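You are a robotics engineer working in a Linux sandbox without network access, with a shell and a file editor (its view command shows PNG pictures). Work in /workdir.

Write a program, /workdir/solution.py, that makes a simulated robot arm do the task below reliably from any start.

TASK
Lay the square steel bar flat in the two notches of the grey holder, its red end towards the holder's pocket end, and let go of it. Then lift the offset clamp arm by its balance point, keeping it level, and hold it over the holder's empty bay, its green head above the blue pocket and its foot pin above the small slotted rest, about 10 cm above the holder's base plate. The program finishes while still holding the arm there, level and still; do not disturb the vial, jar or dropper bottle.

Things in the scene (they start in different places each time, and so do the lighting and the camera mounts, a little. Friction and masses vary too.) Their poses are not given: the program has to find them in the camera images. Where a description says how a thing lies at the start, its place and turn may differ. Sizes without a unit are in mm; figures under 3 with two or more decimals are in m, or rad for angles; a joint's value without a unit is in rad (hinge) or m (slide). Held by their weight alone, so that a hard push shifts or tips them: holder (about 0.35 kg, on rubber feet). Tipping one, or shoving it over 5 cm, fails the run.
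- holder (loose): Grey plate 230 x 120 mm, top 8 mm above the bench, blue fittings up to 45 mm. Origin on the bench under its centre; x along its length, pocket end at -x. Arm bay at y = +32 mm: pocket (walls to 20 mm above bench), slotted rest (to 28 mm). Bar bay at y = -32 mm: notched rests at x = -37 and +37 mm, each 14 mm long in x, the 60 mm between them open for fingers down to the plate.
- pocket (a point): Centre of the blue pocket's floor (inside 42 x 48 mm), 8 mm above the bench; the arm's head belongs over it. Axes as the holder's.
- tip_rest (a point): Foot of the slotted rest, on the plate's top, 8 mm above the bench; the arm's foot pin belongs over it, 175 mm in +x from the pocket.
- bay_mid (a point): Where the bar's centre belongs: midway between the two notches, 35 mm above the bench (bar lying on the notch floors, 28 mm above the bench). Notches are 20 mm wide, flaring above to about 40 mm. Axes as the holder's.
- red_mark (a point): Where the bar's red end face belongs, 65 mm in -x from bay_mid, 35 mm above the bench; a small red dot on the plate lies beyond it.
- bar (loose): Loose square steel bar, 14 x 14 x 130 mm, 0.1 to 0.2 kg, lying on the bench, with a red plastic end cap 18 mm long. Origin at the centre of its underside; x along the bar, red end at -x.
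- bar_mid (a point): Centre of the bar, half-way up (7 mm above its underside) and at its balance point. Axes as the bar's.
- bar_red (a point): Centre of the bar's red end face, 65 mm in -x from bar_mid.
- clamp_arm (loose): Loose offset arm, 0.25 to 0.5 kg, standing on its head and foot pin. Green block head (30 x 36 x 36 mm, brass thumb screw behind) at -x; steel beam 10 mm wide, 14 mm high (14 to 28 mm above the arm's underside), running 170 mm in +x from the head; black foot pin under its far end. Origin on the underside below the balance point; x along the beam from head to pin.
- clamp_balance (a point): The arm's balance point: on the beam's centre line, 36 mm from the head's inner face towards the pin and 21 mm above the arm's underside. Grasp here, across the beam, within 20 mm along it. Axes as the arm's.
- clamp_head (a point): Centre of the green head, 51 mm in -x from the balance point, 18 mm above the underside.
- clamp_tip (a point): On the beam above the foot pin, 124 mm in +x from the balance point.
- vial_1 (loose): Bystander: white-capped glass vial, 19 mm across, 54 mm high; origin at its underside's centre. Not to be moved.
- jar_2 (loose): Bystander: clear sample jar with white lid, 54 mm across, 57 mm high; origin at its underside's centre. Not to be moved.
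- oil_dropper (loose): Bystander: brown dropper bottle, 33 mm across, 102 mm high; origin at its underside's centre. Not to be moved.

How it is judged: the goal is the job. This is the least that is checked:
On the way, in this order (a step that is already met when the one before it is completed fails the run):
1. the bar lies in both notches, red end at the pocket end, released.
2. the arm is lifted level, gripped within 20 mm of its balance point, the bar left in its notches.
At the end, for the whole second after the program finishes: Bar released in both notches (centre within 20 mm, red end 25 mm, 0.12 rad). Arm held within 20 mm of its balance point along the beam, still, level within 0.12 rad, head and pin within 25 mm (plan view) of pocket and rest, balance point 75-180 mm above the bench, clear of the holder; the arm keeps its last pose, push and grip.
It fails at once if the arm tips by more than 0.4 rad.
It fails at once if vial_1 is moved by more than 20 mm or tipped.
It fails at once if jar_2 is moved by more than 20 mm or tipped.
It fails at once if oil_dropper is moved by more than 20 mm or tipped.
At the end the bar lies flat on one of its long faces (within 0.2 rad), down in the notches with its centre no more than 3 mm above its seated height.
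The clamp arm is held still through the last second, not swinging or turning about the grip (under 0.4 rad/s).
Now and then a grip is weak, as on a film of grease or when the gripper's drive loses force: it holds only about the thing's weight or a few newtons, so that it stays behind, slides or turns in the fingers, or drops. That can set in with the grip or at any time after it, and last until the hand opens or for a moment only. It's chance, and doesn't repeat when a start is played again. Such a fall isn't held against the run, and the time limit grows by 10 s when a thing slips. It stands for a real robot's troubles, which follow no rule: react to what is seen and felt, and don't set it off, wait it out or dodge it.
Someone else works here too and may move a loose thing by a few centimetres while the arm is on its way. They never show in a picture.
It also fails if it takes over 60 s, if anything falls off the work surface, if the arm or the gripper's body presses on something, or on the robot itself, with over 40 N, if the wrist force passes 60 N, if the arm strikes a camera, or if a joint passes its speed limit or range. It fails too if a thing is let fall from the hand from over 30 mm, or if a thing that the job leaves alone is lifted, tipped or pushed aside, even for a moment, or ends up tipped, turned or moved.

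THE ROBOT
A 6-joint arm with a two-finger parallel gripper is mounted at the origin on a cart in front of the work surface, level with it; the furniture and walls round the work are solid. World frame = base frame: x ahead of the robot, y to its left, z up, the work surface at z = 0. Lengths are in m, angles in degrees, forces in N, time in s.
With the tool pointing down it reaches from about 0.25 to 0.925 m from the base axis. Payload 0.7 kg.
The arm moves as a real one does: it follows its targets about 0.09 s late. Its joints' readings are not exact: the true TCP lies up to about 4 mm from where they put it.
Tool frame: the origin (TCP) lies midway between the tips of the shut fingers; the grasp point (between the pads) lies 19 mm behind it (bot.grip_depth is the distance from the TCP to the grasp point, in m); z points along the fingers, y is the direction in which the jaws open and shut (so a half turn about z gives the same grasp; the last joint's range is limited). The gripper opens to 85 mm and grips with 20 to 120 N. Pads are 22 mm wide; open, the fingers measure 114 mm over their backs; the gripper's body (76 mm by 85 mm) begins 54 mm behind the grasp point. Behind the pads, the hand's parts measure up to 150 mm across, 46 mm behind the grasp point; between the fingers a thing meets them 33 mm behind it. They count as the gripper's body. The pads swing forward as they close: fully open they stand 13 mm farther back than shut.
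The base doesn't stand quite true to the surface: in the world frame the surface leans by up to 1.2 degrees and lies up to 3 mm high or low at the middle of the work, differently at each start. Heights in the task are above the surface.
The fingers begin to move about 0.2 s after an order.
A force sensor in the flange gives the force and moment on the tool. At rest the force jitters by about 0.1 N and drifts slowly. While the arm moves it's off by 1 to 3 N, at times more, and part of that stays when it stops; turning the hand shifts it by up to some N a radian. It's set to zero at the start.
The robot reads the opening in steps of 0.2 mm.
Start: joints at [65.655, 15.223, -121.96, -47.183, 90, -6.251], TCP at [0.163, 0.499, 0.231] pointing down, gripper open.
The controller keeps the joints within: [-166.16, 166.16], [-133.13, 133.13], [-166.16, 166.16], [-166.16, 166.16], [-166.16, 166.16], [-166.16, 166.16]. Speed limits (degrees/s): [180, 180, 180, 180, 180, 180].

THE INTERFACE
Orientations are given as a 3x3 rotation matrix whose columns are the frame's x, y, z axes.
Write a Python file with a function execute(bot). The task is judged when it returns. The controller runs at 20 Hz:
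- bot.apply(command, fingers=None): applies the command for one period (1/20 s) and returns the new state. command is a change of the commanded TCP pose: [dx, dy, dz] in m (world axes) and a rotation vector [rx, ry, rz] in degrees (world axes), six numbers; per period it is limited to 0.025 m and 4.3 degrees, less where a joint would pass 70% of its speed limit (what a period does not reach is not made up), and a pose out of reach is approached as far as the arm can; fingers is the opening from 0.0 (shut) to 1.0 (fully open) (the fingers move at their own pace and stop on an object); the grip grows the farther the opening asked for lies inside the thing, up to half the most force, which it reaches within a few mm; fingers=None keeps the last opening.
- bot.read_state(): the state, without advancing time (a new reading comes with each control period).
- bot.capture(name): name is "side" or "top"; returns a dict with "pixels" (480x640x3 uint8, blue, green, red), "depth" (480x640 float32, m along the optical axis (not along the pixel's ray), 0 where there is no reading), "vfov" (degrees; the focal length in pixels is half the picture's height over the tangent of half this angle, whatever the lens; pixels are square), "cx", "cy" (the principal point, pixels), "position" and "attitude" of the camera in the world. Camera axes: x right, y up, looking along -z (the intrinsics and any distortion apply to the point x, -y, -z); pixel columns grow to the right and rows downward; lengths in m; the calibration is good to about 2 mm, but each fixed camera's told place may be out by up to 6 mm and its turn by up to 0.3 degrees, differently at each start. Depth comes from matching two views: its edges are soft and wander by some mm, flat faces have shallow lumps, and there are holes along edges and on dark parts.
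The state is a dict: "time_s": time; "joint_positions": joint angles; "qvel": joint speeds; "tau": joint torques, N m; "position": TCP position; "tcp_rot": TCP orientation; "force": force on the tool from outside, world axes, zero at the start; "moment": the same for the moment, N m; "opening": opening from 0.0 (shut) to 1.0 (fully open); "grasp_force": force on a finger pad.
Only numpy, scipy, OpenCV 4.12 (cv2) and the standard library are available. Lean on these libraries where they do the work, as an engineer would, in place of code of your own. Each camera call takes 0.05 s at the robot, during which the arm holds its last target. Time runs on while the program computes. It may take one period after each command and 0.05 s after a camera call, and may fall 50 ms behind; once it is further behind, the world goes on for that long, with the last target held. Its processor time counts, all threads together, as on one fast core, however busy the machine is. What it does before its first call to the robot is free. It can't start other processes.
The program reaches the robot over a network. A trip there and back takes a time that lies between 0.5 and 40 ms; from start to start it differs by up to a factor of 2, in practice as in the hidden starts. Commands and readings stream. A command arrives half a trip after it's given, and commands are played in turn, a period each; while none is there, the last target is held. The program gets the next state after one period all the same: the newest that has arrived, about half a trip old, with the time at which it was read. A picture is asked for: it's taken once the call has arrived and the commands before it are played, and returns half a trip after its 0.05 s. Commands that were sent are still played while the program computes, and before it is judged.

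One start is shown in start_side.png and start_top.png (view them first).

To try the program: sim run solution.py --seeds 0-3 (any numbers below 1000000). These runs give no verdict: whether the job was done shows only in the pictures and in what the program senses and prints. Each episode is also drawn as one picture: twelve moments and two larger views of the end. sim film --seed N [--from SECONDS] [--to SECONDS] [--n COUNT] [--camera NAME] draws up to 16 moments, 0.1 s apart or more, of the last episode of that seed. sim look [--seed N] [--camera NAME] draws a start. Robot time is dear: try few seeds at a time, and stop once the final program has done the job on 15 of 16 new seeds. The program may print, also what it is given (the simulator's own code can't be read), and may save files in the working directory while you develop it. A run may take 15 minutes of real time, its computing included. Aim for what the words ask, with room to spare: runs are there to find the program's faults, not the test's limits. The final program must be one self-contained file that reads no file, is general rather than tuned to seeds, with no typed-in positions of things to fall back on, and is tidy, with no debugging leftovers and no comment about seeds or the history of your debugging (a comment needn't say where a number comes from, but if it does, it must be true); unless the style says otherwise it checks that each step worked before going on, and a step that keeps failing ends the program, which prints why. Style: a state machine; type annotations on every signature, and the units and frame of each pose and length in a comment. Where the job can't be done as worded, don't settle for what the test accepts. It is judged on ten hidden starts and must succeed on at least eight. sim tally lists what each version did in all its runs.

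View /workdir/start_side.png

View /workdir/start_top.png

```bash
cd /workdir; ls -la; sim --help; sim run --help; sim look --help; sim film --help; python3 -V; nproc
```

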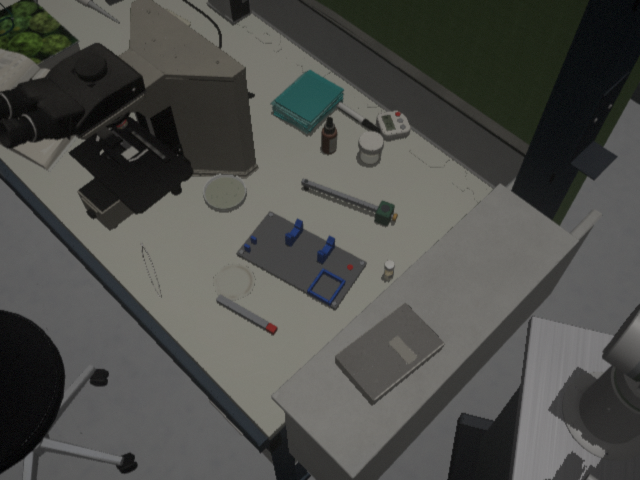

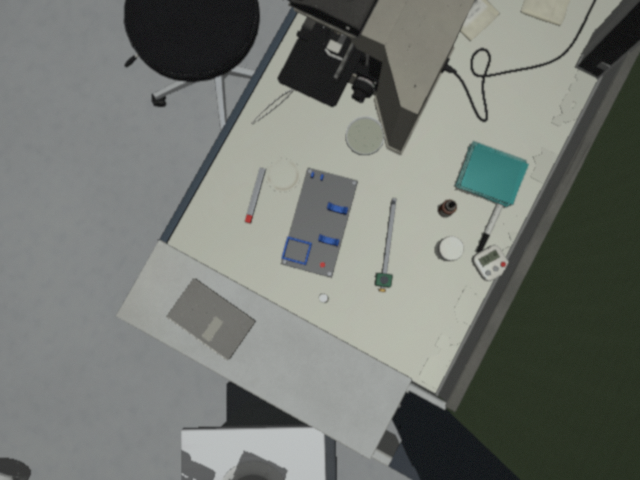

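```text
total 768
drwxr-xr-x  3 agent agent   4096 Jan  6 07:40 .
drwxr-xr-x 23 root  root    4096 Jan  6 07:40 ..
drwxr-xr-x  2 agent agent   4096 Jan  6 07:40 pics
-rw-r--r--  1 agent agent 401960 Jan  1  1970 start_side.png
-rw-r--r--  1 agent agent 366842 Jan  1  1970 start_top.png
usage: sim [-h] {run,look,film,tally} ...

positional arguments:
  {run,look,film,tally}

options:
  -h, --help            show this help message and exit
usage: sim run [-h] [--seeds SEEDS] [--film] program

positional arguments:
  program

options:
  -h, --help     show this help message and exit
  --seeds SEEDS
  --film
usage: sim look [-h] [--seed SEED] [--camera CAMERA]

options:
  -h, --help       show this help message and exit
  --seed SEED
  --camera CAMERA
usage: sim film [-h] [--seed SEED] [--from START] [--to STOP] [--n N]
                [--camera CAMERA]

options:
  -h, --help       show this help message and exit
  --seed SEED
  --from START
  --to STOP
  --n N
  --camera CAMERA
Python 3.13.15
4
```

```bash
cd /workdir; mkdir -p data; cat > probe.py <<'E'
import numpy as np, pickle, time, os, glob
def execute(bot):
    s=bot.read_state()
    d={'state':s,'side':[bot.capture('side') for _ in range(2)],'top':[bot.capture('top') for _ in range(2)]}
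    print(s, bot.grip_depth, [a for a in dir(bot) if not a.startswith('_')])
    for n in ('side','top'):
        print({k:v for k,v in d[n][0].items() if k not in('pixels','depth')})
    n=len(glob.glob('/workdir/data/p*.pkl'))
    pickle.dump(d,open(f'/workdir/data/p{n}.pkl','wb'))
E
sim run probe.py --seeds 0-1; ls data pics; for s in 2 3 4 5; do sim look --seed $s; done; sim tally
```

```text
seed 0: ran (1.51 s)
  peaks (forces smoothed over 0.04 s; joint_speed as a share of its limit): {'wrist_N': 0.02, 'joint_speed': 0.0}
  printed:
    {'time_s': 0.0, 'joint_positions': array([  65.65524895,   15.252928  , -121.98622077,  -47.16233995,
             90.00035628,   -6.25119698]), 'qvel': array([ 0.08736409, -0.04714938, -0.18299049, -0.0822101 , -0.1304492 ,
           -0.00969898]), 'tau': array([-3.09905557e-02, -2.18521811e+01,  1.12970251e+01, -2.52604479e+00,
           -9.21699827e-03,  8.41293618e-03]), 'position': array([0.16292166, 0.49874637, 0.23078949]), 'tcp_rot': array([[ 3.10569124e-01,  9.50550634e-01, -5.58281786e-04],
           [ 9.50549865e-01, -3.10569589e-01, -1.21880210e-03],
           [-1.33191845e-03, -1.52152376e-04, -9.99999101e-01]]), 'force': array([0., 0., 0.]), 'moment': array([-4.96448958e-05, -6.98519544e-04,  4.22541737e-04]), 'grasp_force': 0.0, 'opening': 1.0003747072599531} 0.0187 ['PlanningError', 'apply', 'capture', 'grip_depth', 'read_state']
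    {'vfov': 38.068516447921056, 'cx': 324.5247017272673, 'cy': 247.21492764515628, 'position': array([0.38358404, 0.49077837, 1.18077454]), 'attitude': array([[-0.9786575 ,  0.17055384, -0.11463367],
           [-0.20535376, -0.83257708,  0.51443681],
           [-0.00770219,  0.5269979 ,  0.84983168]])}
    {'vfov': 43.61748755289185, 'cx': 320.7396953278444, 'cy': 243.95477807826762, 'position': array([ 0.41478475, -0.17329521,  1.36411679]), 'attitude': array([[ 0.00265782,  0.99418919, -0.10761408],
           [-0.99995373,  0.00164738, -0.00947737],
           [-0.00924502,  0.10763429,  0.99414757]])}
seed 1: ran (1.5 s)
  peaks (forces smoothed over 0.04 s; joint_speed as a share of its limit): {'wrist_N': 0.02, 'joint_speed': 0.0}
  printed:
    {'time_s': 0.0, 'joint_positions': array([  65.65579182,   15.25249977, -121.98665482,  -47.16221163,
             90.00060147,   -6.25093131]), 'qvel': array([-0.02287844,  0.03889235, -0.16150903,  0.04502313,  0.20834436,
            0.13742738]), 'tau': array([-2.65080946e-01, -1.66194860e+01,  1.14723451e+01, -2.53884802e+00,
            5.57086252e-03,  1.95086279e-02]), 'position': array([0.1629145 , 0.49874478, 0.23078999]), 'tcp_rot': array([[ 3.10564524e-01,  9.50552134e-01, -5.63134231e-04],
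           [ 9.50551365e-01, -3.10564995e-01, -1.21917623e-03],
           [-1.33378035e-03, -1.56655125e-04, -9.99999098e-01]]), 'force': array([0., 0., 0.]), 'moment': array([0.00809624, 0.00539718, 0.00305075]), 'grasp_force': 0.0, 'opening': 1.0003747072599531} 0.0187 ['PlanningError', 'apply', 'capture', 'grip_depth', 'read_state']
    {'vfov': 38.068516447921056, 'cx': 324.5247017272673, 'cy': 247.21492764515628, 'position': array([0.42054833, 0.51018203, 1.19509574]), 'attitude': array([[-0.98351093,  0.16003708, -0.08422816],
           [-0.18035901, -0.83372399,  0.52189552],
           [ 0.0132996 ,  0.52848126,  0.84884079]])}
    {'vfov': 43.61748755289185, 'cx': 320.7396953278444, 'cy': 243.95477807826762, 'position': array([ 0.43657299, -0.16731432,  1.3586512 ]), 'attitude': array([[-0.01915773,  0.99757348, -0.0669338 ],
           [-0.99979567, -0.01868247,  0.00771914],
           [ 0.00644992,  0.06706801,  0.99772756]])}
2 run
data:
p0.pkl
p1.pkl

pics:
picture: /workdir/pics/look_1.png
picture: /workdir/pics/look_2.png
picture: /workdir/pics/look_3.png
picture: /workdir/pics/look_4.png
version 1, probe.py: 2 runs, on seeds 0-1; peak wrist force 0 N, highest fall 0 mm, largest shift of a thing to be left alone 1 mm
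The program as it stands hasn't run.
```

```bash
cd /workdir; for s in 6 7 8 9 10 11 12 13; do sim look --seed $s --camera top; done; python3 -c "
import cv2,glob
for f in sorted(glob.glob('pics/*')): print(f,cv2.imread(f).shape)"
```

View /workdir/pics/look_1.png

```text
picture: /workdir/pics/look_5.png
picture: /workdir/pics/look_6.png
picture: /workdir/pics/look_7.png
picture: /workdir/pics/look_8.png
picture: /workdir/pics/look_9.png
picture: /workdir/pics/look_10.png
picture: /workdir/pics/look_11.png
picture: /workdir/pics/look_12.png
pics/look_1.png (480, 640, 3)
pics/look_10.png (480, 640, 3)
pics/look_11.png (480, 640, 3)
pics/look_12.png (480, 640, 3)
pics/look_2.png (480, 640, 3)
pics/look_3.png (480, 640, 3)
pics/look_4.png (480, 640, 3)
pics/look_5.png (480, 640, 3)
pics/look_6.png (480, 640, 3)
pics/look_7.png (480, 640, 3)
pics/look_8.png (480, 640, 3)
pics/look_9.png (480, 640, 3)
```

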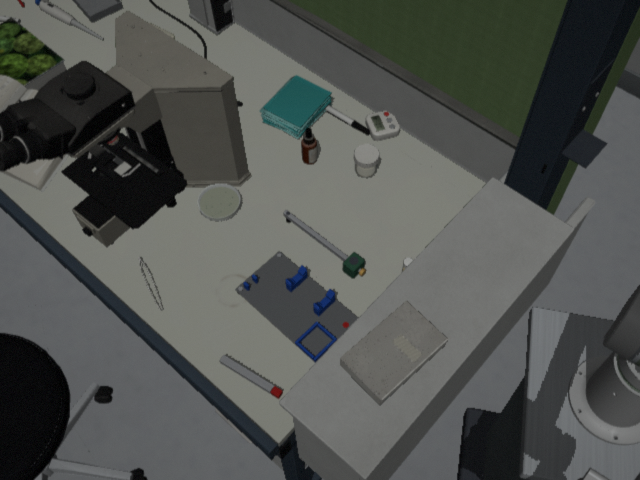

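```bash
cd /workdir; cat > dev0.py <<'E'
import cv2,numpy as np,pickle
ims=[cv2.imread(f'pics/look_{i}.png')[90:400,150:560] for i in range(5,13)]
ims.append(cv2.imread('start_top.png')[90:400,150:560])
cv2.imwrite('data/m.png',cv2.resize(np.vstack([np.hstack(ims[i:i+3]) for i in (0,3,6)]),None,fx=1.4,fy=1.4,interpolation=cv2.INTER_CUBIC))
def cloud(c):
    f=240/np.tan(np.radians(c['vfov'])/2)
    v,u=np.mgrid[:480,:640]; d=c['depth']
    P=np.stack([(u-c['cx'])/f*d,-(v-c['cy'])/f*d,-d],-1)
    return P@c['attitude'].T+c['position']
d=pickle.load(open('data/p0.pkl','rb'))
import matplotlib
E
python3 dev0.py; cat > dev1.py <<'E'
import cv2,numpy as np,pickle
def cloud(c):
    f=240/np.tan(np.radians(c['vfov'])/2)
    v,u=np.mgrid[:480,:640]; d=c['depth']
    P=np.stack([(u-c['cx'])/f*d,-(v-c['cy'])/f*d,-d],-1)
    return P@c['attitude'].T+c['position']
d=pickle.load(open('data/p0.pkl','rb'))
rows=[]
for n in ('top','side'):
    c=d[n][0];P=cloud(c)
    def col(lo,hi):
        im=cv2.applyColorMap(np.clip((P[...,2]-lo)/(hi-lo)*255,0,255).astype(np.uint8),cv2.COLORMAP_TURBO); im[c['depth']==0]=0; return im
    rows.append(np.hstack([c['pixels'],col(-.015,.05),col(-.05,.5)]))
    print(np.nanstd((d[n][0]['depth']-d[n][1]['depth'])[(d[n][0]['depth']>0)&(d[n][1]['depth']>0)&(abs(P[...,2])<.01)]))
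cv2.imwrite('data/d.png',np.vstack(rows))
E
python3 dev1.py
```

View /workdir/data/m.png

View /workdir/data/d.png

```text
0.0048229233
0.005550005
Traceback (most recent call last):
  File "/workdir/dev0.py", line 11, in <module>
    import matplotlib
ModuleNotFoundError: No module named 'matplotlib'
```

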